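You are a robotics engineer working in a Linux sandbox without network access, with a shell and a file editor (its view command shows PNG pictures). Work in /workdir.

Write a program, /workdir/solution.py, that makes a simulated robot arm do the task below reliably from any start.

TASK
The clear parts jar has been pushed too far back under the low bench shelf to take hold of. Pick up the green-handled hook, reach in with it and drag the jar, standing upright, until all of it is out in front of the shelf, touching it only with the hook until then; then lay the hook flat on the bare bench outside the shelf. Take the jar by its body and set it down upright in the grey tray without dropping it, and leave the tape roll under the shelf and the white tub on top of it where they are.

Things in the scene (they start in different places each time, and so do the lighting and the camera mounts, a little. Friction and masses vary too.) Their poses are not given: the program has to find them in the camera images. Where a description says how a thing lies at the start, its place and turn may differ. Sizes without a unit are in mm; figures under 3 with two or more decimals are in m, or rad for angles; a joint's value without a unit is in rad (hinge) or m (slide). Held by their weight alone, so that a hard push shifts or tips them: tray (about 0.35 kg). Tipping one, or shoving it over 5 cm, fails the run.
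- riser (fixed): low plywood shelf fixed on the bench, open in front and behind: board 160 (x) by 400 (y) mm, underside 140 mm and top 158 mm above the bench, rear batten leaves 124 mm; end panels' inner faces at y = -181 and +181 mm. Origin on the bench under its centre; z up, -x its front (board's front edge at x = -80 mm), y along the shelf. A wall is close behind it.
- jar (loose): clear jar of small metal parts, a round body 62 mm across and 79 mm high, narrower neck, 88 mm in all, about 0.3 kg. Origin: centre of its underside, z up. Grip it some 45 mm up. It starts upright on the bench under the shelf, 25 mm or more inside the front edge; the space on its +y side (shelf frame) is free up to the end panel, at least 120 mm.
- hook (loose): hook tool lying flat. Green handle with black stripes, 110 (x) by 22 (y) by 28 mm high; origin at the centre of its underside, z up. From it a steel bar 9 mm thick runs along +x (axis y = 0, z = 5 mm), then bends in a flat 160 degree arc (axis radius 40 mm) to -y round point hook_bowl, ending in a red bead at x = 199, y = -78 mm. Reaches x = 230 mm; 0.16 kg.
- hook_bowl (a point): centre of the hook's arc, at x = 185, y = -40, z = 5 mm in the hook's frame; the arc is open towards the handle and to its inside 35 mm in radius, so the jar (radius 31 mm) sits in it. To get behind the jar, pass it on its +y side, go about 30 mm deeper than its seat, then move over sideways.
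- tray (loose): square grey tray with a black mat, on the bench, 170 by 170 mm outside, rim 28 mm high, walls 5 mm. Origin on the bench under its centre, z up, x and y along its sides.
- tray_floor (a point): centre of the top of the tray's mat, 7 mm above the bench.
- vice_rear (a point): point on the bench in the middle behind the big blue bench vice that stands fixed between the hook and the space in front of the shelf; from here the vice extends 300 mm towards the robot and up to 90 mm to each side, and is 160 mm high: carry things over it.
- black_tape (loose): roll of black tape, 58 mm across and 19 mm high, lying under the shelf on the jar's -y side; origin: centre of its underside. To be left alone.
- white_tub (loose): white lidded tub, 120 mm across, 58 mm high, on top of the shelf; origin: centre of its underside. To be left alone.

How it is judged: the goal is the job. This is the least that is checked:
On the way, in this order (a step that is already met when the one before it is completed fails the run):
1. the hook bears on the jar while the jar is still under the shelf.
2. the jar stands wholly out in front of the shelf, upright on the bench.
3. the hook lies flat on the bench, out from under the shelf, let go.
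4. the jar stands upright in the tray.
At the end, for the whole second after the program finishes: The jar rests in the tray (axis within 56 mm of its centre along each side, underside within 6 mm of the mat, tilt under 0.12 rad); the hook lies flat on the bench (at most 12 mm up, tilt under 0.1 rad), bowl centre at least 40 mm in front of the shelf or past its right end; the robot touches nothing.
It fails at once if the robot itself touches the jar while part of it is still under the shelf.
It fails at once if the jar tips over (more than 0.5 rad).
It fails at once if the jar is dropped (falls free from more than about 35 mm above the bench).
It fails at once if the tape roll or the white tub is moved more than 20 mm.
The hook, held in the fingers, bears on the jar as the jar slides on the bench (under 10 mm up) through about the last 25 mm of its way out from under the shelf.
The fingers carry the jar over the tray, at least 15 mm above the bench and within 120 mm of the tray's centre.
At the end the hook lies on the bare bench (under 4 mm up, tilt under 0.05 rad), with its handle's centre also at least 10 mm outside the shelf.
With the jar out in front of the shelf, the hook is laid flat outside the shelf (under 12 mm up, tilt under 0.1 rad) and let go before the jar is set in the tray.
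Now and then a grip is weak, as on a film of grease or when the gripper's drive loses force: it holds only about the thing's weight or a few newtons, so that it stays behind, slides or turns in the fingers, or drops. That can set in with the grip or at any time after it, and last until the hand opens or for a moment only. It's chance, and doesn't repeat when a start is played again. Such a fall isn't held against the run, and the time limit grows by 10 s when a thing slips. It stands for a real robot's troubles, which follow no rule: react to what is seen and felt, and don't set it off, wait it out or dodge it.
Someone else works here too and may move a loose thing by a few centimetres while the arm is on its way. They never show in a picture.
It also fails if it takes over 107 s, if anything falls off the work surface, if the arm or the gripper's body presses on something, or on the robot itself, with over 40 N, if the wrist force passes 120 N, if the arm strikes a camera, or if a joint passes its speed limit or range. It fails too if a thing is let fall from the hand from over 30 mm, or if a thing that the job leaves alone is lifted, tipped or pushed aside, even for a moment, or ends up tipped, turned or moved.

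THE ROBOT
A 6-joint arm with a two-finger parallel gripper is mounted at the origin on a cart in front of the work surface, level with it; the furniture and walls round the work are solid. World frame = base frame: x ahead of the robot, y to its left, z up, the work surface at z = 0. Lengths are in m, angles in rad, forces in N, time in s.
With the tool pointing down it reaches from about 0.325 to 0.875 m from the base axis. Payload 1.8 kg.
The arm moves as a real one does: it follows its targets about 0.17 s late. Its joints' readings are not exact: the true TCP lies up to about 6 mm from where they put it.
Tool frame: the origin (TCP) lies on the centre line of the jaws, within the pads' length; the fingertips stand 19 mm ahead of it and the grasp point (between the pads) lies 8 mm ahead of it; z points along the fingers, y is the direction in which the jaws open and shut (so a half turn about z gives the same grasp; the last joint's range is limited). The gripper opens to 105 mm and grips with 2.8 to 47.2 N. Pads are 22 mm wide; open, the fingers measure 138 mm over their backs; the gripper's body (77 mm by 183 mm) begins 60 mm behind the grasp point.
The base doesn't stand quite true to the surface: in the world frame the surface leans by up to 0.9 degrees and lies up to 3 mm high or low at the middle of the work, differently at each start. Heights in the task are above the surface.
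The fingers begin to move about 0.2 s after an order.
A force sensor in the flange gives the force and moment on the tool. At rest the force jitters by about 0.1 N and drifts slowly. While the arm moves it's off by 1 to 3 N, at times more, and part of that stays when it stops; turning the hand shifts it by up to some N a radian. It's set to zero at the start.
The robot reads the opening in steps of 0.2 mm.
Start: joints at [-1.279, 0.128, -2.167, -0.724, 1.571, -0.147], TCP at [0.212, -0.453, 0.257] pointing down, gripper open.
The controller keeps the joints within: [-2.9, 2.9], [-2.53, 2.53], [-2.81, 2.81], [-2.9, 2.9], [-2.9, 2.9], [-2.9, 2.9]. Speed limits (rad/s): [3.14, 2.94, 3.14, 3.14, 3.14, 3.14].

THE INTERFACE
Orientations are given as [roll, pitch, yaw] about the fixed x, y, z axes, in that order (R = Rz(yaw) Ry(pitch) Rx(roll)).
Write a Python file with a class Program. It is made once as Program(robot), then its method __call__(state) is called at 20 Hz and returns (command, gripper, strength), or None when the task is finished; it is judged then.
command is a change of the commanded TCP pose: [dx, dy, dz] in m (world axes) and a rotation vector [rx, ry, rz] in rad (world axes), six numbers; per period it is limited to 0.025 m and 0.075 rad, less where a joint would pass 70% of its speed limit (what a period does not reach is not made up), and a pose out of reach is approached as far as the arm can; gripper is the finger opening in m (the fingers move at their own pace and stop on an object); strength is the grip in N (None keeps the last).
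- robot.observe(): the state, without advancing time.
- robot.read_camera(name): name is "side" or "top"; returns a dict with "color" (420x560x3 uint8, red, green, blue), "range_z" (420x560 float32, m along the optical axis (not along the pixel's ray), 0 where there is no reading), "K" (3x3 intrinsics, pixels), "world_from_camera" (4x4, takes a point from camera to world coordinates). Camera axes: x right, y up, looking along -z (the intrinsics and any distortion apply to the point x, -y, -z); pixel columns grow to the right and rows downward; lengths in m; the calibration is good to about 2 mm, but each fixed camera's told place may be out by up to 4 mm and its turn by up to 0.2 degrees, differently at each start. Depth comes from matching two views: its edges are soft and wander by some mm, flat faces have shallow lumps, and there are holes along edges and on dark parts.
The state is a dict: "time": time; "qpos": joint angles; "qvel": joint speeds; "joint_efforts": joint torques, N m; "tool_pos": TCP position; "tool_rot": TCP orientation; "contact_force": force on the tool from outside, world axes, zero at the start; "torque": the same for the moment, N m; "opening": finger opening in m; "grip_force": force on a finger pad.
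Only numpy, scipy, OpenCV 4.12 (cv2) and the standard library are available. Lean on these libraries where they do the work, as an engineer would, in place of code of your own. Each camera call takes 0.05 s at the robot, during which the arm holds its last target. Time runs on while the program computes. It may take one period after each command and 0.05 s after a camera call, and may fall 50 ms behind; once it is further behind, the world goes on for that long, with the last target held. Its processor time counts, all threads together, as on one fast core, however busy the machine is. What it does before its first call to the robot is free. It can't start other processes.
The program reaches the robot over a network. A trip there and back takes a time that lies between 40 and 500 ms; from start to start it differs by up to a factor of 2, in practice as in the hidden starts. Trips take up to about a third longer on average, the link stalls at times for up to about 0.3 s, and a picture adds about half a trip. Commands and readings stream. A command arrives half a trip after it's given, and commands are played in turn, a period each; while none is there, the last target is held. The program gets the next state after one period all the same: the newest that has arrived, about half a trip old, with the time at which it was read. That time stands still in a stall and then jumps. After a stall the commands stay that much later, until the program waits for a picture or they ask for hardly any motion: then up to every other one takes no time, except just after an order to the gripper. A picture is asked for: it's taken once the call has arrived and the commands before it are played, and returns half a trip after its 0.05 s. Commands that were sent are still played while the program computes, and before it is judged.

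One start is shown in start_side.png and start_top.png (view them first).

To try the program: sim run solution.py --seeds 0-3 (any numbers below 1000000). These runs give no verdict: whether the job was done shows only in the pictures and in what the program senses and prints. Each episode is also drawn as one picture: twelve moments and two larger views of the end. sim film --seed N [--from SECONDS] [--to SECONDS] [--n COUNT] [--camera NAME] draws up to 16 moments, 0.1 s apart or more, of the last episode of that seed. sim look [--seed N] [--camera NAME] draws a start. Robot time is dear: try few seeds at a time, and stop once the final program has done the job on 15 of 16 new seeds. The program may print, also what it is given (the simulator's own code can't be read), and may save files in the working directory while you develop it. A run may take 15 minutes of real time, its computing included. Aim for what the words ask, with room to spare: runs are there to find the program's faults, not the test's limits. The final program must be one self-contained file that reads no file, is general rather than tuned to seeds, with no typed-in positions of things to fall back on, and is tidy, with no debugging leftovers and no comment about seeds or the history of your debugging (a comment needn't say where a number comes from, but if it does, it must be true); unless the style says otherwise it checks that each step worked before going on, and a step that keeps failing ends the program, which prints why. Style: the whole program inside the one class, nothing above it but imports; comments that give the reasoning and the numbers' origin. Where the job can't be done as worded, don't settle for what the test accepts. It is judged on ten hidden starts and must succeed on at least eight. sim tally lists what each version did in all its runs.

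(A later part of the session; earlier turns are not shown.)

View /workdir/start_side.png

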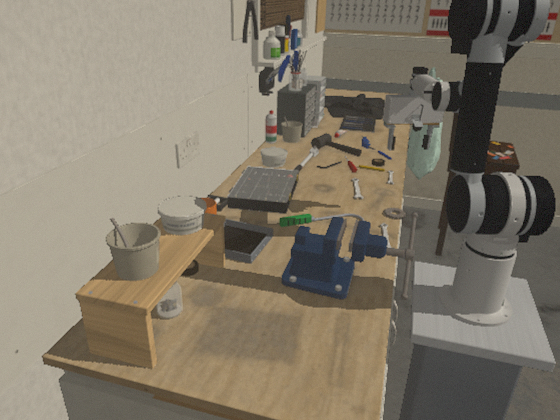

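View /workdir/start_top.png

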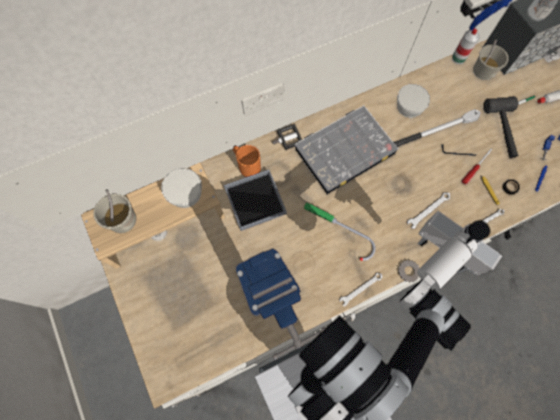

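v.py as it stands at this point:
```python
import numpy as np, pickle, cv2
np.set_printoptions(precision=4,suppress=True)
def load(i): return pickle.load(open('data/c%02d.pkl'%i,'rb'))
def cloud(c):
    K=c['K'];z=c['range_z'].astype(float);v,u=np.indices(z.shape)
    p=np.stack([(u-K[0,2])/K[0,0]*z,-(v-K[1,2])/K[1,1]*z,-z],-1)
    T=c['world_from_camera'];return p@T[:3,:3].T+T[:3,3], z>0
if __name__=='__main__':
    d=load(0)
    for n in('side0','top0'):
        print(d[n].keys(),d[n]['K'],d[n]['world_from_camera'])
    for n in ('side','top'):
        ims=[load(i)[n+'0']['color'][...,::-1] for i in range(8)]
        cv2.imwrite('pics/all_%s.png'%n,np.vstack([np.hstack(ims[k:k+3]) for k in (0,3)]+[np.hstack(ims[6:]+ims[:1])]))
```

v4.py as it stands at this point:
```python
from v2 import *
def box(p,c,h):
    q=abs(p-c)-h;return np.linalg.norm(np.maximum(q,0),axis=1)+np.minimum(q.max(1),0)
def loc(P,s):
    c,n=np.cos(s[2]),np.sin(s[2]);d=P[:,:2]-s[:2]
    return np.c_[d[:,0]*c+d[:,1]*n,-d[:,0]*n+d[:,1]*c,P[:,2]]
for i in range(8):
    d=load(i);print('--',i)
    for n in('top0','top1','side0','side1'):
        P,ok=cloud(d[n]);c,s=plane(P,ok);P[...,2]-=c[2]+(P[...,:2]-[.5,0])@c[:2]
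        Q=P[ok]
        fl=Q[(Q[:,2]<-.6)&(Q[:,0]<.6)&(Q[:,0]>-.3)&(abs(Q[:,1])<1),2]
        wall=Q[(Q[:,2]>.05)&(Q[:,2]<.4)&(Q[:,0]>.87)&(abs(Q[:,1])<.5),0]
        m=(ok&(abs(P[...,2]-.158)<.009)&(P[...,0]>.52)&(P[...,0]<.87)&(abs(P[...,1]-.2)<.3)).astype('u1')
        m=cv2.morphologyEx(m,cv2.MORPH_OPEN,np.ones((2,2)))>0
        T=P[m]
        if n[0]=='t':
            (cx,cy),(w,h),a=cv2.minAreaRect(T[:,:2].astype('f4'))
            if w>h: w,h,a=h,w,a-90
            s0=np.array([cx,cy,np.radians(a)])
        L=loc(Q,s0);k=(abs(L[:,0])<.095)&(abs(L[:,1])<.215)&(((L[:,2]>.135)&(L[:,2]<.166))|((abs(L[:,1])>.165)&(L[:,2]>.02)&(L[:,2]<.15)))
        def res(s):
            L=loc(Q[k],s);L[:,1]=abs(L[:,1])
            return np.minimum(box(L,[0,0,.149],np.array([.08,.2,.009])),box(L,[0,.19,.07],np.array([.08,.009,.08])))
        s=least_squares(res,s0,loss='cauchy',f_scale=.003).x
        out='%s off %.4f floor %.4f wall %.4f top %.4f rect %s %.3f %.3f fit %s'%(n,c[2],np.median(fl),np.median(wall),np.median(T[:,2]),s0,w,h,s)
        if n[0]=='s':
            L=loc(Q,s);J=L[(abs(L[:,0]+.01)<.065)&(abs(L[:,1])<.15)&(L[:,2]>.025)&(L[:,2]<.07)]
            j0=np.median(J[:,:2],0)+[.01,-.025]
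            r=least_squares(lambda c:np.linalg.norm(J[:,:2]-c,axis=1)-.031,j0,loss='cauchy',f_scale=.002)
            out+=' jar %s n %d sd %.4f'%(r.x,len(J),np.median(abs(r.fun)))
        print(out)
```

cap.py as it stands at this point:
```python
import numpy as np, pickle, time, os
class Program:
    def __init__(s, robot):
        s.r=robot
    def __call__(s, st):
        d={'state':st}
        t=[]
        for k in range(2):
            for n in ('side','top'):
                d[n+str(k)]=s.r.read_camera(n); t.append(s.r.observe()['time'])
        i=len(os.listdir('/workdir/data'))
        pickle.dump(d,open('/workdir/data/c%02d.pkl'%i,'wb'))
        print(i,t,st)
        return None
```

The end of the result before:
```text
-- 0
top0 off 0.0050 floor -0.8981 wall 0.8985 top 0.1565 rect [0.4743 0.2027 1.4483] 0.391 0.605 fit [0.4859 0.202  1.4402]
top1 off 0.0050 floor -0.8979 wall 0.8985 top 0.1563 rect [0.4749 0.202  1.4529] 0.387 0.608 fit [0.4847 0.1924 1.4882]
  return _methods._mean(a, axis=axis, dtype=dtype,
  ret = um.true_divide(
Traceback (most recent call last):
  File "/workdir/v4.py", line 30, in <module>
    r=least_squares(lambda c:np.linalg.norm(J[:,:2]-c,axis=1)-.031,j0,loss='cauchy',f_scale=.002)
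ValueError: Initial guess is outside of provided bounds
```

```bash
cd /workdir; python3 - <<'E'
s=open('v4.py').read()
s=s.replace("(P[...,0]>.52)","(P[...,0]>.52)").replace("(abs(P[...,1]-.2)<.3))","(abs(P[...,1]-.2)<.3)&(P[...,0]>.52))")
s=s.replace("m=cv2.morphologyEx(m,cv2.MORPH_OPEN,np.ones((2,2)))>0","m=cv2.morphologyEx(m,cv2.MORPH_OPEN,np.ones((3,3)));_,lb,stt,_=cv2.connectedComponentsWithStats(m);m=lb==1+np.argmax(stt[1:,4])")
s=s.replace("T[:,:2].astype('f4')","np.ascontiguousarray(T[:,:2],'f4')").replace("np.radians(a)])","(np.radians(a)+np.pi/2)%np.pi-np.pi/2])")
open('v4.py','w').write(s)
E
python3 v4.py 2>&1 | head -60
```

```text
-- 0
top0 off 0.0050 floor -0.8981 wall 0.8985 top 0.1567 rect [ 0.7059  0.1782 -0.0838] 0.157 0.390 fit [ 0.7113  0.1782 -0.0876]
top1 off 0.0050 floor -0.8979 wall 0.8985 top 0.1565 rect [ 0.7048  0.1782 -0.0656] 0.158 0.385 fit [ 0.7119  0.1785 -0.0751]
side0 off -0.0070 floor -0.9075 wall 0.8976 top 0.1588 rect [ 0.7048  0.1782 -0.0656] 0.158 0.385 fit [ 0.7082  0.1766 -0.0632] jar [0.0017 0.0226] n 268 sd 0.0017
side1 off -0.0069 floor -0.9084 wall 0.8976 top 0.1587 rect [ 0.7048  0.1782 -0.0656] 0.158 0.385 fit [ 0.7078  0.177  -0.0681] jar [0.0028 0.0229] n 251 sd 0.0017
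-- 1
top0 off -0.0058 floor -0.9032 wall 0.8986 top 0.1577 rect [0.7417 0.1916 0.0724] 0.159 0.392 fit [0.7471 0.1939 0.085 ]
top1 off -0.0059 floor -0.9031 wall 0.8984 top 0.1575 rect [0.7403 0.19   0.0682] 0.158 0.392 fit [0.7471 0.1934 0.0895]
side0 off 0.0017 floor -0.8936 wall 0.8954 top 0.1574 rect [0.7403 0.19   0.0682] 0.158 0.392 fit [0.7439 0.1866 0.068 ] jar [-0.0149 -0.0141] n 219 sd 0.0016
side1 off 0.0016 floor -0.8967 wall 0.8954 top 0.1581 rect [0.7403 0.19   0.0682] 0.158 0.392 fit [0.744  0.1871 0.0681] jar [-0.0153 -0.014 ] n 231 sd 0.0019
-- 2
top0 off 0.0032 floor -0.8997 wall 0.8973 top 0.1569 rect [ 0.7068  0.2483 -0.0598] 0.155 0.394 fit [ 0.7147  0.2513 -0.0623]
top1 off 0.0030 floor -0.8998 wall 0.8975 top 0.1570 rect [ 0.706   0.2497 -0.0756] 0.157 0.396 fit [ 0.7145  0.252  -0.0649]
side0 off -0.0076 floor -0.9054 wall 0.9003 top 0.1579 rect [ 0.706   0.2497 -0.0756] 0.157 0.396 fit [ 0.7116  0.2515 -0.0695] jar [-0.0048  0.0097] n 258 sd 0.0020
side1 off -0.0078 floor -0.9022 wall 0.9001 top 0.1577 rect [ 0.706   0.2497 -0.0756] 0.157 0.396 fit [ 0.7112  0.2517 -0.0715] jar [-0.0032  0.0117] n 255 sd 0.0016
-- 3
top0 off -0.0040 floor -0.8992 wall 0.8934 top 0.1564 rect [0.6563 0.154  0.0039] 0.158 0.393 fit [0.6662 0.1511 0.0084]
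top1 off -0.0040 floor -0.9003 wall 0.8935 top 0.1570 rect [ 0.6578  0.156  -0.0002] 0.156 0.394 fit [0.6655 0.1537 0.0124]
side0 off 0.0009 floor -0.9005 wall 0.8894 top 0.1578 rect [ 0.6578  0.156  -0.0002] 0.156 0.394 fit [0.6592 0.1543 0.0072] jar [-0.0205 -0.0115] n 243 sd 0.0023
side1 off 0.0009 floor -0.9007 wall 0.8894 top 0.1577 rect [ 0.6578  0.156  -0.0002] 0.156 0.394 fit [0.6583 0.1544 0.0044] jar [-0.0169 -0.0106] n 236 sd 0.0020
-- 4
top0 off -0.0077 floor -0.9017 wall 0.8967 top 0.1574 rect [ 0.732   0.2181 -0.0649] 0.157 0.394 fit [ 0.7385  0.2203 -0.0631]
top1 off -0.0079 floor -0.9011 wall 0.8969 top 0.1574 rect [ 0.7306  0.2196 -0.0627] 0.156 0.391 fit [ 0.7381  0.2198 -0.0658]
side0 off -0.0005 floor -0.9001 wall 0.8970 top 0.1566 rect [ 0.7306  0.2196 -0.0627] 0.156 0.391 fit [ 0.7373  0.2192 -0.0696] jar [-0.0083 -0.0208] n 313 sd 0.0019
side1 off -0.0008 floor -0.9000 wall 0.8972 top 0.1568 rect [ 0.7306  0.2196 -0.0627] 0.156 0.391 fit [ 0.7367  0.2189 -0.07  ] jar [-0.0057 -0.0189] n 276 sd 0.0021
-- 5
top0 off 0.0048 floor -0.8977 wall 0.8994 top 0.1567 rect [0.6651 0.2351 0.0016] 0.156 0.390 fit [0.6718 0.2323 0.0054]
top1 off 0.0051 floor -0.8981 wall 0.8996 top 0.1565 rect [0.6626 0.234  0.0118] 0.157 0.391 fit [ 0.6713  0.2364 -0.0022]
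side0 off 0.0029 floor -0.9008 wall 0.8966 top 0.1582 rect [0.6626 0.234  0.0118] 0.157 0.391 fit [ 0.6675  0.2375 -0.0153] jar [-0.0031  0.0325] n 184 sd 0.0017
side1 off 0.0030 floor -0.9016 wall 0.8966 top 0.1581 rect [0.6626 0.234  0.0118] 0.157 0.391 fit [ 0.6679  0.2376 -0.0102] jar [-0.005   0.0316] n 206 sd 0.0018
-- 6
top0 off -0.0092 floor -0.9033 wall 0.8983 top 0.1570 rect [ 0.691   0.2008 -0.0224] 0.160 0.394 fit [ 0.6995  0.2034 -0.026 ]
top1 off -0.0090 floor -0.9040 wall 0.8983 top 0.1581 rect [ 0.6908  0.2019 -0.0331] 0.159 0.394 fit [ 0.7004  0.2011 -0.0307]
side0 off 0.0003 floor -0.8996 wall 0.8935 top 0.1586 rect [ 0.6908  0.2019 -0.0331] 0.159 0.394 fit [ 0.6914  0.2024 -0.0335] jar [-0.0184 -0.0186] n 299 sd 0.0017
side1 off 0.0004 floor -0.9006 wall 0.8937 top 0.1580 rect [ 0.6908  0.2019 -0.0331] 0.159 0.394 fit [ 0.6909  0.2024 -0.0348] jar [-0.0203 -0.0191] n 297 sd 0.0014
-- 7
top0 off 0.0089 floor -0.8953 wall 0.8915 top 0.1562 rect [ 0.6906  0.2201 -0.0403] 0.159 0.390 fit [ 0.6956  0.2226 -0.0348]
top1 off 0.0089 floor -0.8955 wall 0.8918 top 0.1567 rect [ 0.6895  0.2221 -0.0459] 0.156 0.390 fit [ 0.6966  0.2231 -0.0321]
side0 off 0.0031 floor -0.8979 wall 0.8920 top 0.1584 rect [ 0.6895  0.2221 -0.0459] 0.156 0.390 fit [ 0.6922  0.2231 -0.0514] jar [-0.014   0.0196] n 397 sd 0.0015
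side1 off 0.0033 floor -0.8979 wall 0.8920 top 0.1583 rect [ 0.6895  0.2221 -0.0459] 0.156 0.390 fit [ 0.693   0.2235 -0.047 ] jar [-0.0152  0.0197] n 392 sd 0.0014
```

```bash
cd /workdir; cat > v5.py <<'E'
from v import *
rows=[]
for i in (0,2,3,5,6):
    d=load(i);row=[]
    for n,s in(('top0',np.s_[175:295,285:425]),('side0',np.s_[165:285,260:400])):
        c=d[n]['color'][s].astype('f4')+1;R,G,B=c.transpose(2,0,1)
        g=(G-np.maximum(R,B))/(G+np.maximum(R,B));r=(R-G)/(R+G);w=(R-B)/(R+B)
        f=np.dstack([np.clip(1-w/.25,0,1)*255,np.clip(g/.3,0,1)*255,np.clip((r-.1)/.25,0,1)*255])
        row+=[d[n]['color'][s][...,::-1],f.astype('u1')]
    rows.append(np.hstack(row))
cv2.imwrite('pics/o.png',cv2.resize(np.vstack(rows),None,fx=3,fy=3,interpolation=0))
E
python3 v5.py
```

View /workdir/pics/o.png

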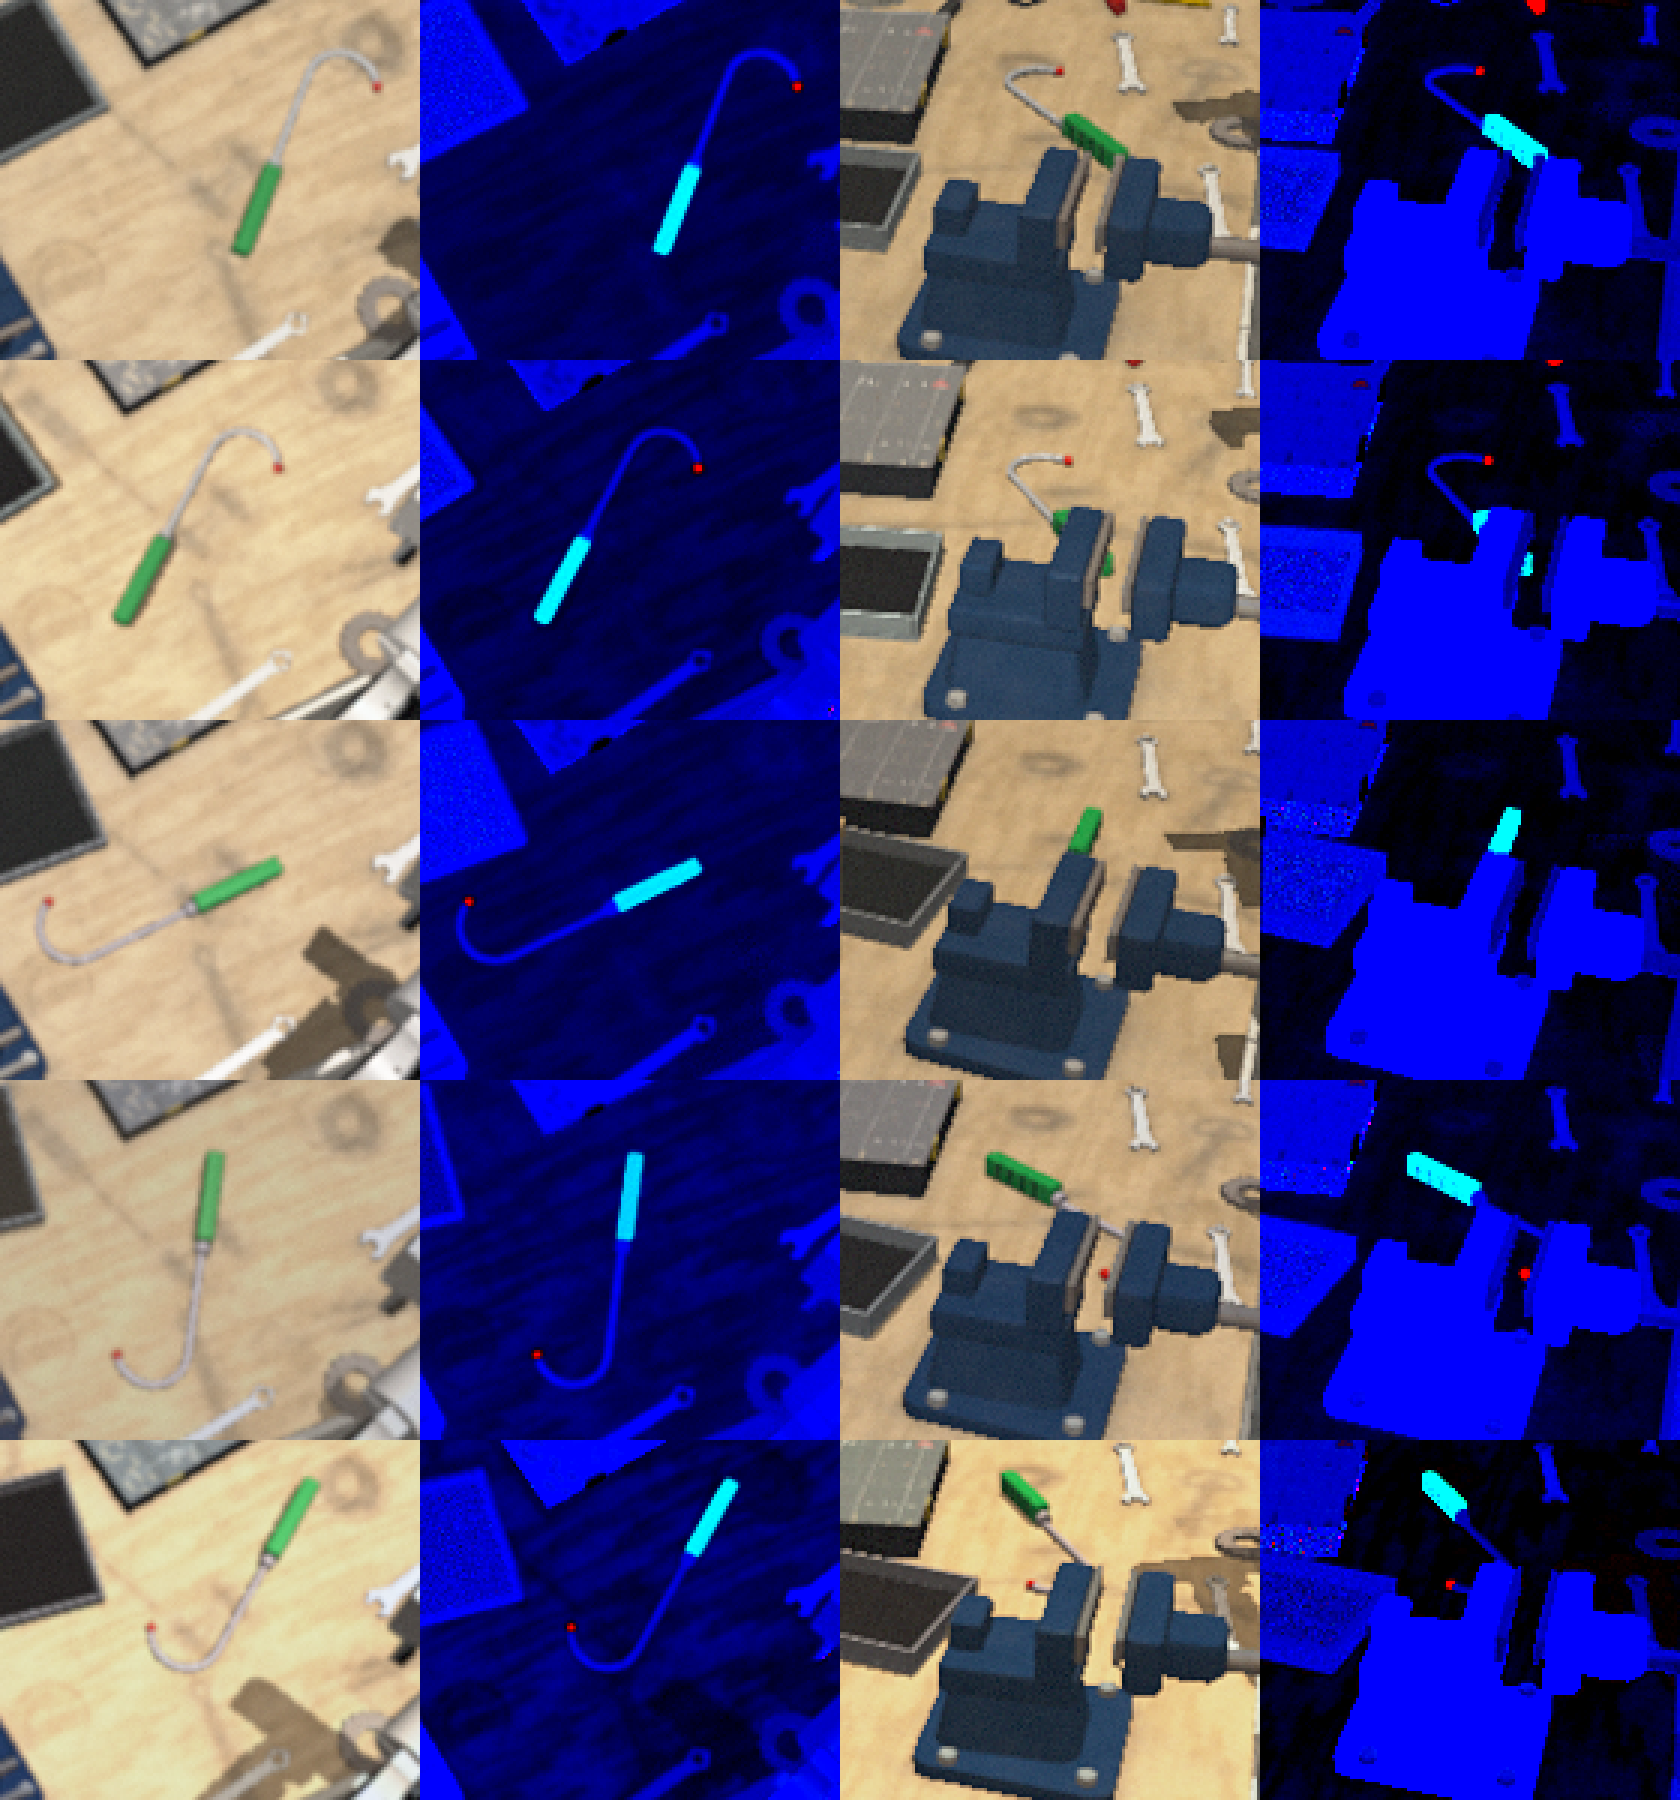

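```bash
cd /workdir; cat > solution.py <<'E'
from types import SimpleNamespace

import cv2
import numpy as np
from scipy.optimize import least_squares
from scipy.spatial.transform import Rotation


class Program:
    """Hook the jar out from under the shelf, lay the hook down, put the jar in the tray."""

    class Setback(Exception):
        """A step did not work; the caller may look again and retry."""

    DT = 0.05
    SHELF_HALF = np.array([0.080, 0.200])
    SHELF_TOP = 0.158
    PANEL_Y = 0.181
    JAR_R = 0.031
    BOWL = np.array([0.185, -0.040])
    BEAD = np.array([0.199, -0.078])
    HOOK_TIP = 0.230
    TRAY_HALF = 0.085
    MAT_Z = 0.007
    BODY_HALF = np.array([0.0385, 0.0915])
    OPEN = 0.105
    WRIST_LIMIT = 2.85
    WRIST_OFFSET = 0.073
    HANDLE_GRIP_X = -0.015
    HANDLE_GRIP_Z = 0.026
    JAR_GRIP_Z = 0.053
    OVER_VICE = 0.185
    GRIP = 45.0

    def __init__(self, robot):
        self.robot = robot
        self.state = None
        self.opening = self.OPEN
        self.held = None
        self.job = self.run()

    def __call__(self, state):
        self.state = state
        try:
            return next(self.job), self.opening, self.GRIP
        except StopIteration:
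            return None
        except self.Setback as why:
            self.say(f"giving up: {why}")
            return None

    def say(self, text):
        print(f"[{self.state['time']:5.1f} s] {text}")

    # ------------------------------------------------------------------ geometry

    @staticmethod
    def turned(xy, angle):
        c, s = np.cos(angle), np.sin(angle)
        return np.asarray(xy) @ np.array([[c, s], [-s, c]])

    def inside(self, frame, xy):
        return self.turned(np.asarray(xy)[..., :2] - frame[:2], -frame[2])

    def outside(self, frame, xy):
        return self.turned(xy, frame[2]) + frame[:2]

    @staticmethod
    def wrap(angle):
        return (angle + np.pi) % (2 * np.pi) - np.pi

    @staticmethod
    def box_distance(points, half):
        q = np.abs(points) - half
        return np.linalg.norm(np.maximum(q, 0), axis=-1) + np.minimum(q.max(-1), 0)

    def wrist_angle(self, xy, yaw):
        return np.arctan2(xy[1], xy[0]) - np.arcsin(self.WRIST_OFFSET / np.hypot(*xy[:2])) - yaw

    def nearest_yaw(self, xy, yaw):
        return yaw + 2 * np.pi * np.round(self.wrist_angle(xy, yaw) / (2 * np.pi))

    # ------------------------------------------------------------------ cameras

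    @staticmethod
    def pixel_rays(shot):
        rows, cols = np.indices(shot["range_z"].shape)
        k = shot["K"]
        rays = np.dstack([(cols - k[0, 2]) / k[0, 0], (k[1, 2] - rows) / k[1, 1], -np.ones(rows.shape)])
        return rays @ shot["world_from_camera"][:3, :3].T

    @staticmethod
    def fit_bench(points):
        reach = np.hypot(points[:, 0], points[:, 1])
        points = points[(points[:, 0] > 0.25) & (reach < 0.8) & (np.abs(points[:, 2]) < 0.025)]
        middle = points[:, :2].mean(0)
        terms = np.c_[points[:, :2] - middle, np.ones(len(points))]
        keep = np.ones(len(points), bool)
        for band in (0.012, 0.008, 0.006, 0.006):
            fit = np.linalg.lstsq(terms[keep], points[keep, 2], rcond=None)[0]
            keep = np.abs(terms @ fit - points[:, 2]) < band
        normal = np.array([-fit[0], -fit[1], 1.0])
        return np.array([*middle, fit[2]]), normal / np.linalg.norm(normal)

    def calibrate(self, shots):
        rays, planes = {}, {}
        for name, shot in shots.items():
            rays[name] = self.pixel_rays(shot)
            points = shot["world_from_camera"][:3, 3] + rays[name] * shot["range_z"][..., None]
            planes[name] = self.fit_bench(points[shot["range_z"] > 0])
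        middle = planes["top"][0] * [1, 1, 0]
        heights = {name: (p - middle) @ n / n[2] for name, (p, n) in planes.items()}
        middle[2] = np.clip(0.25 * sum(heights.values()), -0.003, 0.003)
        normal = sum(n for _, n in planes.values())
        self.lean = Rotation.align_vectors([normal], [[0, 0, 1]])[0]
        self.origin = middle - self.lean.apply(middle * [1, 1, 0])
        self.cameras = {}
        for name, shot in shots.items():
            level = Rotation.align_vectors([[0, 0, 1]], [planes[name][1]])[0].as_matrix()
            eye = level @ (shot["world_from_camera"][:3, 3] - middle) + middle * [1, 1, 0]
            error = heights[name] - middle[2]
            scale = (eye[2] - error / 2) / (eye[2] - error)
            eye[2] -= error / 2
            self.cameras[name] = (eye, (rays[name] @ level.T * scale).astype(np.float32))

    def view(self, name, shot):
        eye, rays = self.cameras[name]
        red, green, blue = cv2.split(shot["color"].astype(np.float32))
        other = np.maximum(red, blue)
        return SimpleNamespace(
            eye=eye, rays=rays, valid=shot["range_z"] > 0,
            points=eye.astype(np.float32) + rays * shot["range_z"][..., None],
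            green=(green - other) / (green + other + 20) > 0.13,
            redness=(red - green) / (red + green + 20),
            warmth=(red - blue) / (red + blue + 20))

    def look(self, *names):
        views = [self.view(name, self.robot.read_camera(name)) for name in names]
        self.state = self.robot.observe()
        return views

    @staticmethod
    def at_height(view, rays, height):
        return view.eye[:2] + rays[..., :2] * ((height - view.eye[2]) / rays[..., 2:])

    @staticmethod
    def largest_blob(mask):
        count, labels, stats, _ = cv2.connectedComponentsWithStats(mask.astype(np.uint8))
        return labels == 1 + np.argmax(stats[1:, cv2.CC_STAT_AREA]) if count > 1 else mask > 0

    @staticmethod
    def in_reach(points):
        return (points[..., 0] > 0.15) & (np.hypot(points[..., 0], points[..., 1]) < 0.95)

    # ------------------------------------------------------------------ finding things

    def find_shelf(self, top, side):
        board = top.valid & self.in_reach(top.points) & (np.abs(top.points[..., 2] - self.SHELF_TOP) < 0.009)
        board = self.largest_blob(cv2.morphologyEx(board.astype(np.uint8), cv2.MORPH_OPEN, np.ones((3, 3))))
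        if board.sum() < 500:
            raise self.Setback("the shelf is not to be seen")
        centre, (width, length), angle = cv2.minAreaRect(np.ascontiguousarray(top.points[board][:, :2]))
        yaw = np.radians(angle if width < length else angle - 90)
        rough = np.array([*centre, self.wrap(2 * yaw) / 2])
        points = side.points[side.valid]
        local, z = np.abs(self.inside(rough, points)), points[:, 2]
        on_board = (z > 0.135) & (z < 0.166)
        on_panel = (local[:, 1] > 0.165) & (z > 0.02) & (z < 0.15)
        points = points[(local < self.SHELF_HALF + 0.015).all(1) & (on_board | on_panel)]

        def misfit(pose):
            p = np.c_[np.abs(self.inside(pose, points)), points[:, 2]]
            return np.minimum(self.box_distance(p - [0, 0, 0.149], [0.08, 0.2, 0.009]),
                              self.box_distance(p - [0, 0.19, 0.07], [0.08, 0.009, 0.08]))

        return least_squares(misfit, rough, loss="cauchy", f_scale=0.003).x

    def find_vice(self, top):
        blue = top.valid & self.in_reach(top.points) & (top.warmth < -0.15)
        blue = self.largest_blob(cv2.morphologyEx(blue.astype(np.uint8), cv2.MORPH_CLOSE, np.ones((5, 5)))) & blue
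        if blue.sum() < 500:
            raise self.Setback("the vice is not to be seen")
        return top.points[blue]

    def find_jar(self, side, centre, half):
        points = side.points[side.valid & (side.warmth > -0.15) & ~side.green
                             & (side.points[..., 2] > 0.030) & (side.points[..., 2] < 0.072)]
        local = self.inside(self.shelf, points)
        panel = self.box_distance(np.abs(local) - [0, 0.19], [0.08, 0.01]) < 0.012
        local = local[~panel & (np.abs(local - centre) < np.add(half, 0.04)).all(1)]
        if len(local) < 60:
            return None
        grid = np.mgrid[-half[0]:half[0]:0.004, -half[1]:half[1]:0.004].reshape(2, -1).T + centre
        towards = self.inside(self.shelf, side.eye) - centre
        towards /= np.linalg.norm(towards)

        def on_wall(axis, pts):
            offset = pts - axis[..., None, :]
            return (np.abs(np.linalg.norm(offset, axis=-1) - self.JAR_R) < 0.004) & (offset @ towards > 0.005)

        best = grid[np.argmax(on_wall(grid, local[::1 + len(local) // 250]).sum(1))]
        for _ in range(2):
            wall = local[on_wall(best, local)]
            if len(wall) < 60:
                return None
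            best = least_squares(lambda c: np.linalg.norm(wall - c, axis=1) - self.JAR_R, best).x
        return self.outside(self.shelf, best) if np.ptp(wall @ [towards[1], -towards[0]]) > 0.03 else None

    def bead_rays(self, view):
        count, labels, stats, _ = cv2.connectedComponentsWithStats((view.redness > 0.2).astype(np.uint8))
        rays = []
        for label in np.flatnonzero((stats[:, cv2.CC_STAT_AREA] >= 2) & (stats[:, cv2.CC_STAT_AREA] <= 50)):
            x, y, w, h, _ = stats[label]
            box = np.s_[y:y + h, x:x + w]
            weight = (view.redness[box] - 0.15) * (labels[box] == label)
            if weight.max() > 0.1:
                rays.append(np.average(view.rays[box].reshape(-1, 3), axis=0, weights=weight.ravel()))
        return np.reshape(rays, (-1, 3))

    def find_hook(self, views, last=None):
        layers, beads = [], []
        for view in views:
            mask = view.green & (view.rays[..., 2] < -0.2)
            rays = view.rays[mask]
            spots = np.stack([self.at_height(view, rays, z) for z in np.linspace(0, 0.028, 5)], 1)
            low = ~view.valid[mask] | (np.abs(view.points[mask][:, 2]) < 0.06)
            layers.append(spots[low & self.in_reach(spots[:, 2])])
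            beads.append(self.at_height(view, self.bead_rays(view), 0.005))
        spots = np.concatenate(layers)
        if len(spots) < 20:
            return None
        spots = spots[np.linalg.norm(spots[:, 2] - np.median(spots[:, 2], 0), axis=1) < 0.11]
        if len(spots) < 20:
            return None
        spots = spots[::1 + len(spots) // 200]
        centre = spots[:, 2].mean(0)
        bead_angle = np.arctan2(self.BEAD[1], self.BEAD[0])
        starts = [np.array([*centre, np.arctan2(*(b - centre)[::-1]) - bead_angle]) for b in np.concatenate(beads)
                  if abs(np.linalg.norm(b - centre) - np.linalg.norm(self.BEAD)) < 0.055]
        if last is not None:
            starts.append(last)
        fits = []
        for start in starts:
            expected = self.outside(start, self.BEAD)
            seen = [b[np.argmin(np.linalg.norm(b - expected, axis=1))] for b in beads if len(b)]
            seen = np.reshape([b for b in seen if np.linalg.norm(b - expected) < 0.06], (-1, 2))

            def misfit(pose):
                local = self.inside(pose, spots)
                stray = np.maximum(self.box_distance(local, [0.055, 0.011]).min(1), 0)
                return np.r_[stray * 4 / np.sqrt(len(spots)), local[:, 2, 1] / np.sqrt(len(spots)),
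                             (self.outside(pose, self.BEAD) - seen).ravel(), 0.03 * (pose - start) * [1, 1, 0.1]]

            fit = least_squares(misfit, start, x_scale=[1, 1, 5], max_nfev=20)
            error = np.sqrt(2 * fit.cost)
            if error < 0.018:
                fits.append((error + (0 if len(seen) else 0.01), fit.x))
        return min(fits, key=lambda f: f[0])[1] if fits else None

    def find_tray(self, views, last=None):
        cell, corner, shape = 0.005, np.array([0.15, -0.8]), (150, 320)
        votes, count = np.zeros(shape, np.float32), np.zeros(shape, np.float32)
        for view in views:
            low = view.valid & (np.abs(view.points[..., 2] - 0.01) < 0.025) & self.in_reach(view.points)
            index = np.round((view.points[low][:, :2] - corner) / cell).astype(int)
            warmth = view.warmth[low]
            keep = ((index >= 0) & (index < shape)).all(1)
            grey = (warmth < 0.55 * np.median(warmth)) & (warmth > -0.15)
            np.add.at(votes, tuple(index[keep].T), np.where(grey[keep], 1, -1))
            np.add.at(count, tuple(index[keep].T), 1)
        votes /= np.maximum(count, 1)
        places = np.moveaxis(np.indices(shape), 0, -1) * cell + corner
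        cost = 0 if last is None else 0.3 * np.linalg.norm(places - last[:2], axis=-1)
        stencil = np.moveaxis(np.mgrid[-30:31, -30:31], 0, -1) * cell
        area = (2 * self.TRAY_HALF / cell) ** 2
        best = (0.5 if last is None else 0.1, None)
        for yaw in np.arange(-np.pi / 4, np.pi / 4, np.pi / 36):
            edge = self.box_distance(self.turned(stencil, -yaw), self.TRAY_HALF)
            kernel = np.clip(-edge / cell, -1, 1) * (edge < 0.02) / area
            score = cv2.filter2D(votes, -1, kernel.astype(np.float32), borderType=cv2.BORDER_CONSTANT) - cost
            peak = np.unravel_index(np.argmax(score), shape)
            if score[peak] > best[0]:
                best = (score[peak], np.array([*places[peak], yaw]))
        return best[1]

    def survey(self):
        shots = {name: self.robot.read_camera(name) for name in ("top", "side")}
        self.calibrate(shots)
        top, side = (self.view(name, shot) for name, shot in shots.items())
        self.shelf = self.find_shelf(top, side)
        self.vice = self.find_vice(top)
        self.hook = self.find_hook([top])
        self.jar = self.find_jar(side, [0, 0], [0.06, 0.15])
        self.tray = self.find_tray([top])
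        for name in ("hook", "jar", "tray"):
            if getattr(self, name) is None:
                raise self.Setback(f"the {name} is not to be seen")
        self.say(f"shelf {self.shelf.round(3)} hook {self.hook.round(3)} jar {self.jar.round(3)} tray {self.tray.round(3)}")

    # ------------------------------------------------------------------ moving

    def measured(self):
        position = self.lean.inv().apply(self.state["tool_pos"] - self.origin)
        yaw = self.state["qpos"][0] - self.state["qpos"][5]
        return np.array([*position, yaw + self.wrap(self.state["tool_rot"][2] - yaw)])

    def step(self, pose):
        position = self.origin + self.lean.apply(pose[:3])
        rotation = self.lean * Rotation.from_euler("xyz", [np.pi, 0, pose[3]])
        command = np.r_[position - self.sent[0], (rotation * self.sent[1].inv()).as_rotvec()]
        self.pose, self.sent = np.array(pose, float), (position, rotation)
        return command

    def wait(self, periods):
        for _ in range(periods):
            yield np.zeros(6)

    def watch(self, rest, limit):
        if np.linalg.norm(self.state["contact_force"] - rest) > limit:
            stop = self.measured()
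            yield from self.glide(self.path([stop], 0.4, 2))
            raise self.Setback("the hand ran into something")
        if self.held is not None and self.state["opening"] < self.held - 0.008:
            raise self.Setback("the fingers have lost their hold")

    def path(self, poses, speed, ramp=8):
        poses = np.array([self.pose, *poses], float)
        legs = np.diff(poses, axis=0)
        times = np.r_[0, np.cumsum(np.maximum(np.linalg.norm(legs[:, :3], axis=1) / speed, np.abs(legs[:, 3]) / 1.3))]
        ticks = np.arange(-ramp, int(times[-1] / self.DT) + ramp + 2) * self.DT
        window = np.hanning(ramp + 2)[1:-1]
        return np.array([np.convolve(np.interp(ticks, times, axis), window / window.sum(), "valid")[2:]
                         for axis in poses.T]).T

    def glide(self, path):
        for pose in path:
            yield self.step(pose)

    def move(self, *poses, speed=0.3, limit=18.0, settle=True):
        rest = self.state["contact_force"]
        for pose in self.path(poses, speed):
            yield self.step(pose)
            yield from self.watch(rest, limit)
        if not settle:
            return
        for _ in range(40):
            error = np.abs(self.measured() - self.pose)
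            if error[:3].max() < 0.002 and error[3] < 0.01 and np.abs(self.state["qvel"]).max() < 0.03:
                return
            yield np.zeros(6)
            yield from self.watch(rest, limit)
        self.say(f"off target {(self.measured() - self.pose).round(4)}")

    def raised(self, z, pose=None):
        pose = np.array(self.pose if pose is None else pose, float)
        pose[2] = z
        return pose

    def touch_down(self, lowest):
        samples = []
        for _ in range(3):
            samples.append(self.state["contact_force"][2])
            yield np.zeros(6)
        rest = np.mean(samples)
        for pose in [*self.path([self.raised(lowest)], 0.010, 4), *[self.raised(lowest)] * 12]:
            yield self.step(pose)
            if self.state["contact_force"][2] - rest > 4.0:
                yield self.step(self.raised(self.measured()[2]))
                yield from self.wait(6)
                return
        raise self.Setback("nothing was felt underneath")

    def close_on(self, width):
        self.opening = 0.0
        recent = []
        for _ in range(80):
            yield np.zeros(6)
            recent = [*recent[-4:], (self.state["time"], self.state["opening"])]
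            span, travel = np.ptp(recent, axis=0)
            if span > 0.12 and travel < 0.0005 and self.state["opening"] < self.OPEN - 0.02:
                break
        if abs(self.state["opening"] - width) > 0.006:
            raise self.Setback(f"the fingers closed to {self.state['opening'] * 1000:.0f} mm")
        self.held = self.state["opening"]

    def let_go(self):
        self.held, self.opening = None, self.OPEN
        for _ in range(60):
            if self.state["opening"] > self.OPEN - 0.008:
                return
            yield np.zeros(6)

    # ------------------------------------------------------------------ the hook

    def hand_for(self, hook, lift):
        return np.array([*self.outside(hook, self.grip_xy), self.hook_z + lift, hook[2] + self.grip_yaw])

    def hook_in_hand(self):
        yaw = self.pose[3] - self.grip_yaw
        return np.array([*(self.pose[:2] - self.turned(self.grip_xy, yaw)), yaw])

    def hand_for_bowl(self, x, y, lift=0.004):
        bowl = self.outside(self.shelf, [x, y])
        tall = self.vice[self.vice[:, 2] > 0.05]
        for turn in np.arange(0, 0.3, 0.02):
            yaw = self.shelf[2] - turn
            hand = self.hand_for(np.array([*(bowl - self.turned(self.BOWL, yaw)), yaw]), lift)
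            gap = self.box_distance(self.inside(hand[[0, 1, 3]], tall), self.BODY_HALF).min()
            if gap > 0.018 and abs(self.wrist_angle(hand, hand[3])) < self.WRIST_LIMIT:
                return hand
        raise self.Setback("there is no room for the hand beside the vice")

    def hand_over_hook(self, z):
        xy = self.outside(self.hook, [self.HANDLE_GRIP_X, 0])
        for self.grip_yaw in (0, np.pi):
            yaw = self.nearest_yaw(xy, self.hook[2] + self.grip_yaw)
            if abs(self.wrist_angle(xy, yaw)) < self.WRIST_LIMIT:
                return np.array([*xy, z, yaw])

    def pick_hook(self):
        hover = self.hand_over_hook(0.085)
        yield from self.move(self.raised(max(self.pose[2], 0.12), hover), hover)
        for _ in range(3):
            found = self.find_hook(self.look("top", "side"), self.hook)
            if found is None:
                raise self.Setback("the hook is not to be seen")
            shift = np.linalg.norm(self.outside(found, [[0, 0], self.BEAD]) - self.outside(self.hook, [[0, 0], self.BEAD]), axis=1)
            self.say(f"hook {found.round(3)} shift {shift.round(3)}")
            if shift.max() < 0.010:
                break
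            self.hook = found
            yield from self.move(self.hand_over_hook(0.085))
        yield from self.move(self.hand_over_hook(self.HANDLE_GRIP_Z), speed=0.08, limit=10)
        yield from self.close_on(0.022)
        self.grip_xy, self.hook_z = np.array([self.HANDLE_GRIP_X, 0]), self.pose[2]

    def lane(self):
        near = self.inside(self.shelf, self.jar)[1] + self.JAR_R + 0.044
        far = self.PANEL_Y - 0.047
        return min((near + far) / 2, near + 0.022)

    def carry_hook(self):
        front = -self.SHELF_HALF[0] - 0.025 - (self.HOOK_TIP - self.BOWL[0])
        goal = self.hand_for_bowl(front, self.lane(), 0.010)
        z = self.hook_z + self.OVER_VICE
        yaw = self.grip_yaw - 1.2
        middle = self.vice[:, 1].mean()
        yield from self.move(self.raised(z), [0.42, middle - 0.22, z, yaw], [0.37, middle, z, yaw],
                             [*goal[:2], z, yaw + 0.6], self.raised(z, goal), goal)
        yield from self.touch_down(self.hook_z - 0.012)
        self.say(f"touch {self.pose[2] - self.hook_z:.4f}")
        self.hook_z = self.pose[2]

    def check_hook(self, side):
        expected = self.hook_in_hand()
        found = self.find_hook([side], expected)
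        if found is None:
            raise self.Setback("the hook does not lie in the hand as it was taken")
        shift = self.inside(expected, self.outside(found, self.BEAD)) - self.BEAD
        self.say(f"in hand {found.round(3)} expected {expected.round(3)} shift {shift.round(4)}")
        if np.abs(shift).max() > 0.02:
            raise self.Setback("the hook has moved in the hand")
        self.grip_xy = self.grip_xy - shift
        self.bias = self.turned(shift * [0.5, 1], expected[2])

    def update_jar(self, side):
        found = self.find_jar(side, self.inside(self.shelf, self.jar), [0.07, 0.07])
        self.say(f"jar {found}")
        if found is not None:
            self.jar = found
        return found is not None

    def drag_jar(self):
        side, = self.look("side")
        self.check_hook(side)
        self.update_jar(side)
        x, y = self.inside(self.shelf, self.jar)
        bowl = self.inside(self.shelf, self.outside(self.hook_in_hand(), self.BOWL))
        yield from self.move(self.hand_for_bowl(bowl[0], self.lane()), speed=0.1, settle=False)
        yield from self.move(self.hand_for_bowl(x + 0.035, self.lane()), speed=0.1, limit=10)
        self.update_jar(*self.look("side"))
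        x, y = self.inside(self.shelf, self.jar)
        yield from self.move(self.hand_for_bowl(x + 0.035, self.lane()), speed=0.1, limit=10, settle=False)
        yield from self.move(self.hand_for_bowl(x + 0.035, y + 0.002), speed=0.08, limit=10, settle=False)
        out = -self.SHELF_HALF[0] - 0.088
        clear = self.vice[:, 1].max() + 0.11 - self.outside(self.shelf, [out, y])[1]
        goal = np.array([out, y + max(clear, 0)])
        yield from self.move(self.hand_for_bowl(x - 0.004, y + 0.002), self.hand_for_bowl(*goal), speed=0.06, limit=14)
        self.jar = self.outside(self.shelf, goal)
        self.say(f"expected jar {self.jar}")
        if not self.update_jar(*self.look("side")):
            raise self.Setback("the jar has not come out")

    def lay_hook(self):
        x, y = self.inside(self.shelf, self.jar)
        yield from self.move(self.hand_for_bowl(x + 0.034, y + 0.002), speed=0.1, settle=False)
        yield from self.move(self.hand_for_bowl(x + 0.034, y + 0.095), speed=0.1, settle=False)
        yield from self.move(self.hand_for_bowl(x - 0.01, y + 0.105, 0.005), speed=0.1)
        yield from self.touch_down(self.hook_z - 0.008)
        self.say(f"touch {self.pose[2] - self.hook_z:.4f}")
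        self.hook = self.hook_in_hand()
        yield from self.let_go()
        yield from self.move(self.raised(0.135), settle=False)

    # ------------------------------------------------------------------ the jar

    def move_jar(self):
        bench = self.hook_z - self.HANDLE_GRIP_Z
        yield from self.move([*(self.jar - self.bias), 0.135, self.shelf[2]])
        top, side = self.look("top", "side")
        self.say(f"hook {self.find_hook([top, side], self.hook)} {self.hook}")
        self.update_jar(side)
        self.say(f"tray {self.find_tray([top, side], self.tray)}")
        hand = np.array([*(self.jar - self.bias), self.JAR_GRIP_Z, self.shelf[2]])
        yield from self.move(self.raised(0.125, hand), hand, speed=0.1, limit=10)
        yield from self.close_on(2 * self.JAR_R)
        z = self.JAR_GRIP_Z + self.OVER_VICE
        goal = np.array([*self.tray[:2], z, self.shelf[2]])
        yield from self.move(self.raised(z), [hand[0], self.tray[1] / 2, z, goal[3]], goal, self.raised(0.11, goal))
        found = self.find_tray(self.look("top", "side"), self.tray)
        self.say(f"tray {found}")
        if found is not None:
            self.tray = found
        goal[:2] = self.tray[:2]
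        yield from self.move(self.raised(0.11, goal), self.raised(self.JAR_GRIP_Z + self.MAT_Z + 0.01, goal), speed=0.08)
        yield from self.touch_down(self.JAR_GRIP_Z - 0.01)
        self.say(f"touch {self.pose[2] - self.JAR_GRIP_Z - self.MAT_Z:.4f}")
        yield from self.let_go()
        yield from self.move(self.raised(0.2))
        self.look("top", "side")

    def run(self):
        self.sent = (self.state["tool_pos"], Rotation.from_euler("xyz", self.state["tool_rot"]))
        self.survey()
        self.pose = self.measured()
        yield from self.pick_hook()
        yield from self.carry_hook()
        yield from self.drag_jar()
        yield from self.lay_hook()
        yield from self.move_jar()
        self.say("done")
E
cat > off.py <<'E'
from v import *
import time,glob,solution
class R:
    def __init__(s,d,k): s.d=d;s.k=k
    def read_camera(s,n): return s.d[n+s.k]
    def observe(s): return s.d['state']
for i in range(8):
  for k in '01':
    d=load(i);p=solution.Program(R(d,k));p.state=d['state'];t=time.time();p.survey();t=time.time()-t
    top,side=p.look('top','side')
    print('   %.2f'%t,p.find_hook([side],p.hook),p.find_tray([side],p.tray),p.inside(p.shelf,p.jar),p.vice.min(0),p.vice.max(0),p.vice[p.vice[:,2]>.05].max(0))
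E
python3 off.py
cat > mkdev.py <<'E'
import sys
src=open('solution.py').read().replace('class Program:','class Base:')
src+='''
import pickle,os,time
class Rec:
    def __init__(s,r): s.r=r;s.shots=[]
    def observe(s): return s.r.observe()
    def read_camera(s,n):
        c=s.r.read_camera(n);s.shots.append((s.r.observe()['time'],n,c));return c
class Program(Base):
    def __init__(s,robot):
        s.rec=Rec(robot);s.log=[];s.tag='%d'%(time.time()*1000%1e9);s.weak=None
        super().__init__(s.rec)
    def __call__(s,st):
        out=None
        try:
            out=super().__call__(st)
            s.log.append(dict(st,pose=getattr(s,'pose',None),meas=s.measured() if hasattr(s,'lean') else None,cmd=s.opening))
            if out is not None:
                out=s.inject(st,out)
            return out
        finally:
            if out is None:
                pickle.dump((s.log,s.rec.shots),open('/workdir/logs/%s.pkl'%s.tag,'wb'));print('log',s.tag)
    def inject(s,st,out):
        return out
'''
if len(sys.argv)>1: src+=open(sys.argv[1]).read()
open('dev.py','w').write(src)
E
mkdir -p logs
```

```text
[  0.0 s] shelf [ 0.705  0.181 -0.066] hook [ 0.38  -0.358 -0.843] jar [0.708 0.203] tray [ 0.64  -0.175  0.   ]
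   0.36 [ 0.3784 -0.3602 -0.8484] [ 0.63  -0.175  0.   ] [0.0016 0.0222] [ 0.2364 -0.0815  0.005 ] [0.4867 0.0834 0.1648] [0.4731 0.0659 0.1648]
[  0.0 s] shelf [ 0.705  0.181 -0.07 ] hook [ 0.38  -0.358 -0.842] jar [0.71  0.204] tray [ 0.64  -0.175  0.   ]
   0.34 [ 0.3782 -0.3604 -0.8473] [ 0.63 -0.17  0.  ] [0.0028 0.0232] [ 0.2362 -0.0811  0.0031] [0.4873 0.0834 0.164 ] [0.4776 0.0658 0.164 ]
[  0.0 s] shelf [0.743 0.185 0.068] hook [ 0.366 -0.387  0.904] jar [0.731 0.17 ] tray [ 0.685 -0.145  0.175]
   0.30 [ 0.3658 -0.3972  0.8943] [ 0.68   -0.15    0.1745] [-0.0132 -0.0139] [ 0.2316 -0.0785  0.0072] [0.4819 0.0875 0.165 ] [0.4692 0.0718 0.165 ]
[  0.0 s] shelf [0.742 0.185 0.069] hook [ 0.366 -0.387  0.904] jar [0.73  0.171] tray [ 0.685 -0.145  0.175]
   0.34 [ 0.3659 -0.397   0.8932] [ 0.675 -0.155  0.   ] [-0.0131 -0.0141] [ 0.2322 -0.0774  0.0029] [0.4817 0.0874 0.1648] [0.4652 0.0733 0.1648]
[  0.0 s] shelf [ 0.711  0.273 -0.066] hook [ 0.399 -0.243 -0.96 ] jar [0.706 0.267] tray [ 0.62  -0.115  0.087]
   0.34 [ 0.4008 -0.24   -0.9558] [ 0.615  -0.105   0.0873] [-0.0048 -0.007 ] [ 0.2373 -0.0808  0.001 ] [0.4901 0.0843 0.1663] [0.4765 0.0722 0.1663]
[  0.0 s] shelf [ 0.71   0.256 -0.073] hook [ 0.399 -0.243 -0.96 ] jar [0.707 0.269] tray [ 0.62  -0.115  0.087]
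   0.34 [ 0.4017 -0.2413 -0.9582] [ 0.615  -0.105   0.0873] [-0.004   0.0125] [ 0.2377 -0.0801  0.0038] [0.4888 0.0845 0.1649] [0.477  0.0725 0.1649]
[  0.0 s] shelf [0.662 0.154 0.009] hook [ 0.413 -0.373  1.58 ] jar [0.64  0.142] tray [ 0.615 -0.19   0.   ]
   0.37 [ 0.4121 -0.3731  1.5957] [ 0.6    -0.185  -0.1745] [-0.0217 -0.0116] [ 0.234  -0.0868  0.0062] [0.4822 0.0793 0.1636] [0.4719 0.0687 0.1636]
[  0.0 s] shelf [0.661 0.154 0.003] hook [ 0.413 -0.373  1.58 ] jar [0.643 0.144] tray [ 0.615 -0.185  0.   ]
   0.29 [ 0.412  -0.3729  1.6027] [ 0.59   -0.185  -0.3491] [-0.0179 -0.01  ] [ 0.2349 -0.0869  0.0053] [0.4813 0.0793 0.1629] [0.4712 0.0661 0.1629]
[  0.0 s] shelf [ 0.736  0.218 -0.07 ] hook [ 0.509 -0.258 -2.211] jar [0.727 0.198] tray [ 0.645 -0.095 -0.175]
   0.32 [ 0.5153 -0.2602 -2.1988] [ 0.64  -0.135  0.   ] [-0.0076 -0.0213] [ 0.2291 -0.0825  0.004 ] [0.4814 0.0834 0.1661] [0.4647 0.0716 0.1661]
[  0.0 s] shelf [ 0.736  0.218 -0.07 ] hook [ 0.509 -0.258 -2.211] jar [0.73 0.2 ] tray [ 0.645 -0.095 -0.175]
   0.41 [ 0.5152 -0.2598 -2.1985] [ 0.64 -0.13  0.  ] [-0.0047 -0.0181] [ 0.2292 -0.0828  0.0062] [0.4806 0.0835 0.1671] [0.466  0.0698 0.1671]
[  0.0 s] shelf [ 0.667  0.237 -0.015] hook [ 0.481 -0.385  2.569] jar [0.665 0.27 ] tray [ 0.63  -0.13  -0.175]
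   0.29 [ 0.4795 -0.3857  2.5705] [ 0.62   -0.145  -0.0873] [-0.0021  0.0323] [ 0.2367 -0.0771  0.0051] [0.4866 0.0815 0.1637] [0.4719 0.0616 0.1637]
[  0.0 s] shelf [ 0.667  0.237 -0.01 ] hook [ 0.481 -0.385  2.569] jar [0.664 0.27 ] tray [ 0.63  -0.13  -0.175]
   0.36 [ 0.4793 -0.3858  2.5686] [ 0.62  -0.155  0.   ] [-0.0033  0.0326] [ 0.2371 -0.0759  0.0058] [0.4853 0.0816 0.1636] [0.4652 0.0734 0.1636]
[  0.0 s] shelf [ 0.692  0.203 -0.029] hook [ 0.489 -0.493  2.157] jar [0.672 0.183] tray [ 0.595 -0.18  -0.175]
   0.40 [ 0.4909 -0.4984  2.1518] [ 0.595  -0.18   -0.0873] [-0.0199 -0.0204] [ 0.2338 -0.0809  0.004 ] [0.4845 0.0831 0.1643] [0.4717 0.0683 0.1643]
[  0.0 s] shelf [ 0.692  0.203 -0.034] hook [ 0.489 -0.493  2.157] jar [0.671 0.183] tray [ 0.595 -0.18  -0.175]
   0.32 [ 0.491  -0.4982  2.1523] [ 0.595  -0.18   -0.1745] [-0.0209 -0.02  ] [ 0.2334 -0.0813  0.0017] [0.4858 0.0831 0.1639] [0.469  0.0665 0.1639]
[  0.0 s] shelf [ 0.693  0.224 -0.051] hook [ 0.529 -0.462  1.895] jar [0.679 0.244] tray [ 0.615 -0.1   -0.175]
   0.40 [ 0.5278 -0.4654  1.8873] [ 0.6    -0.1    -0.2618] [-0.015  0.019] [ 0.2356 -0.0823  0.0051] [0.4852 0.0845 0.1641] [0.4724 0.0676 0.1641]
[  0.0 s] shelf [ 0.694  0.224 -0.046] hook [ 0.529 -0.462  1.895] jar [0.679 0.244] tray [ 0.615 -0.1   -0.175]
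   0.29 [ 0.5274 -0.4644  1.8863] [ 0.605  -0.095  -0.1745] [-0.0161  0.0192] [ 0.2363 -0.0834  0.0034] [0.4864 0.0845 0.1641] [0.4741 0.0683 0.1641]
```

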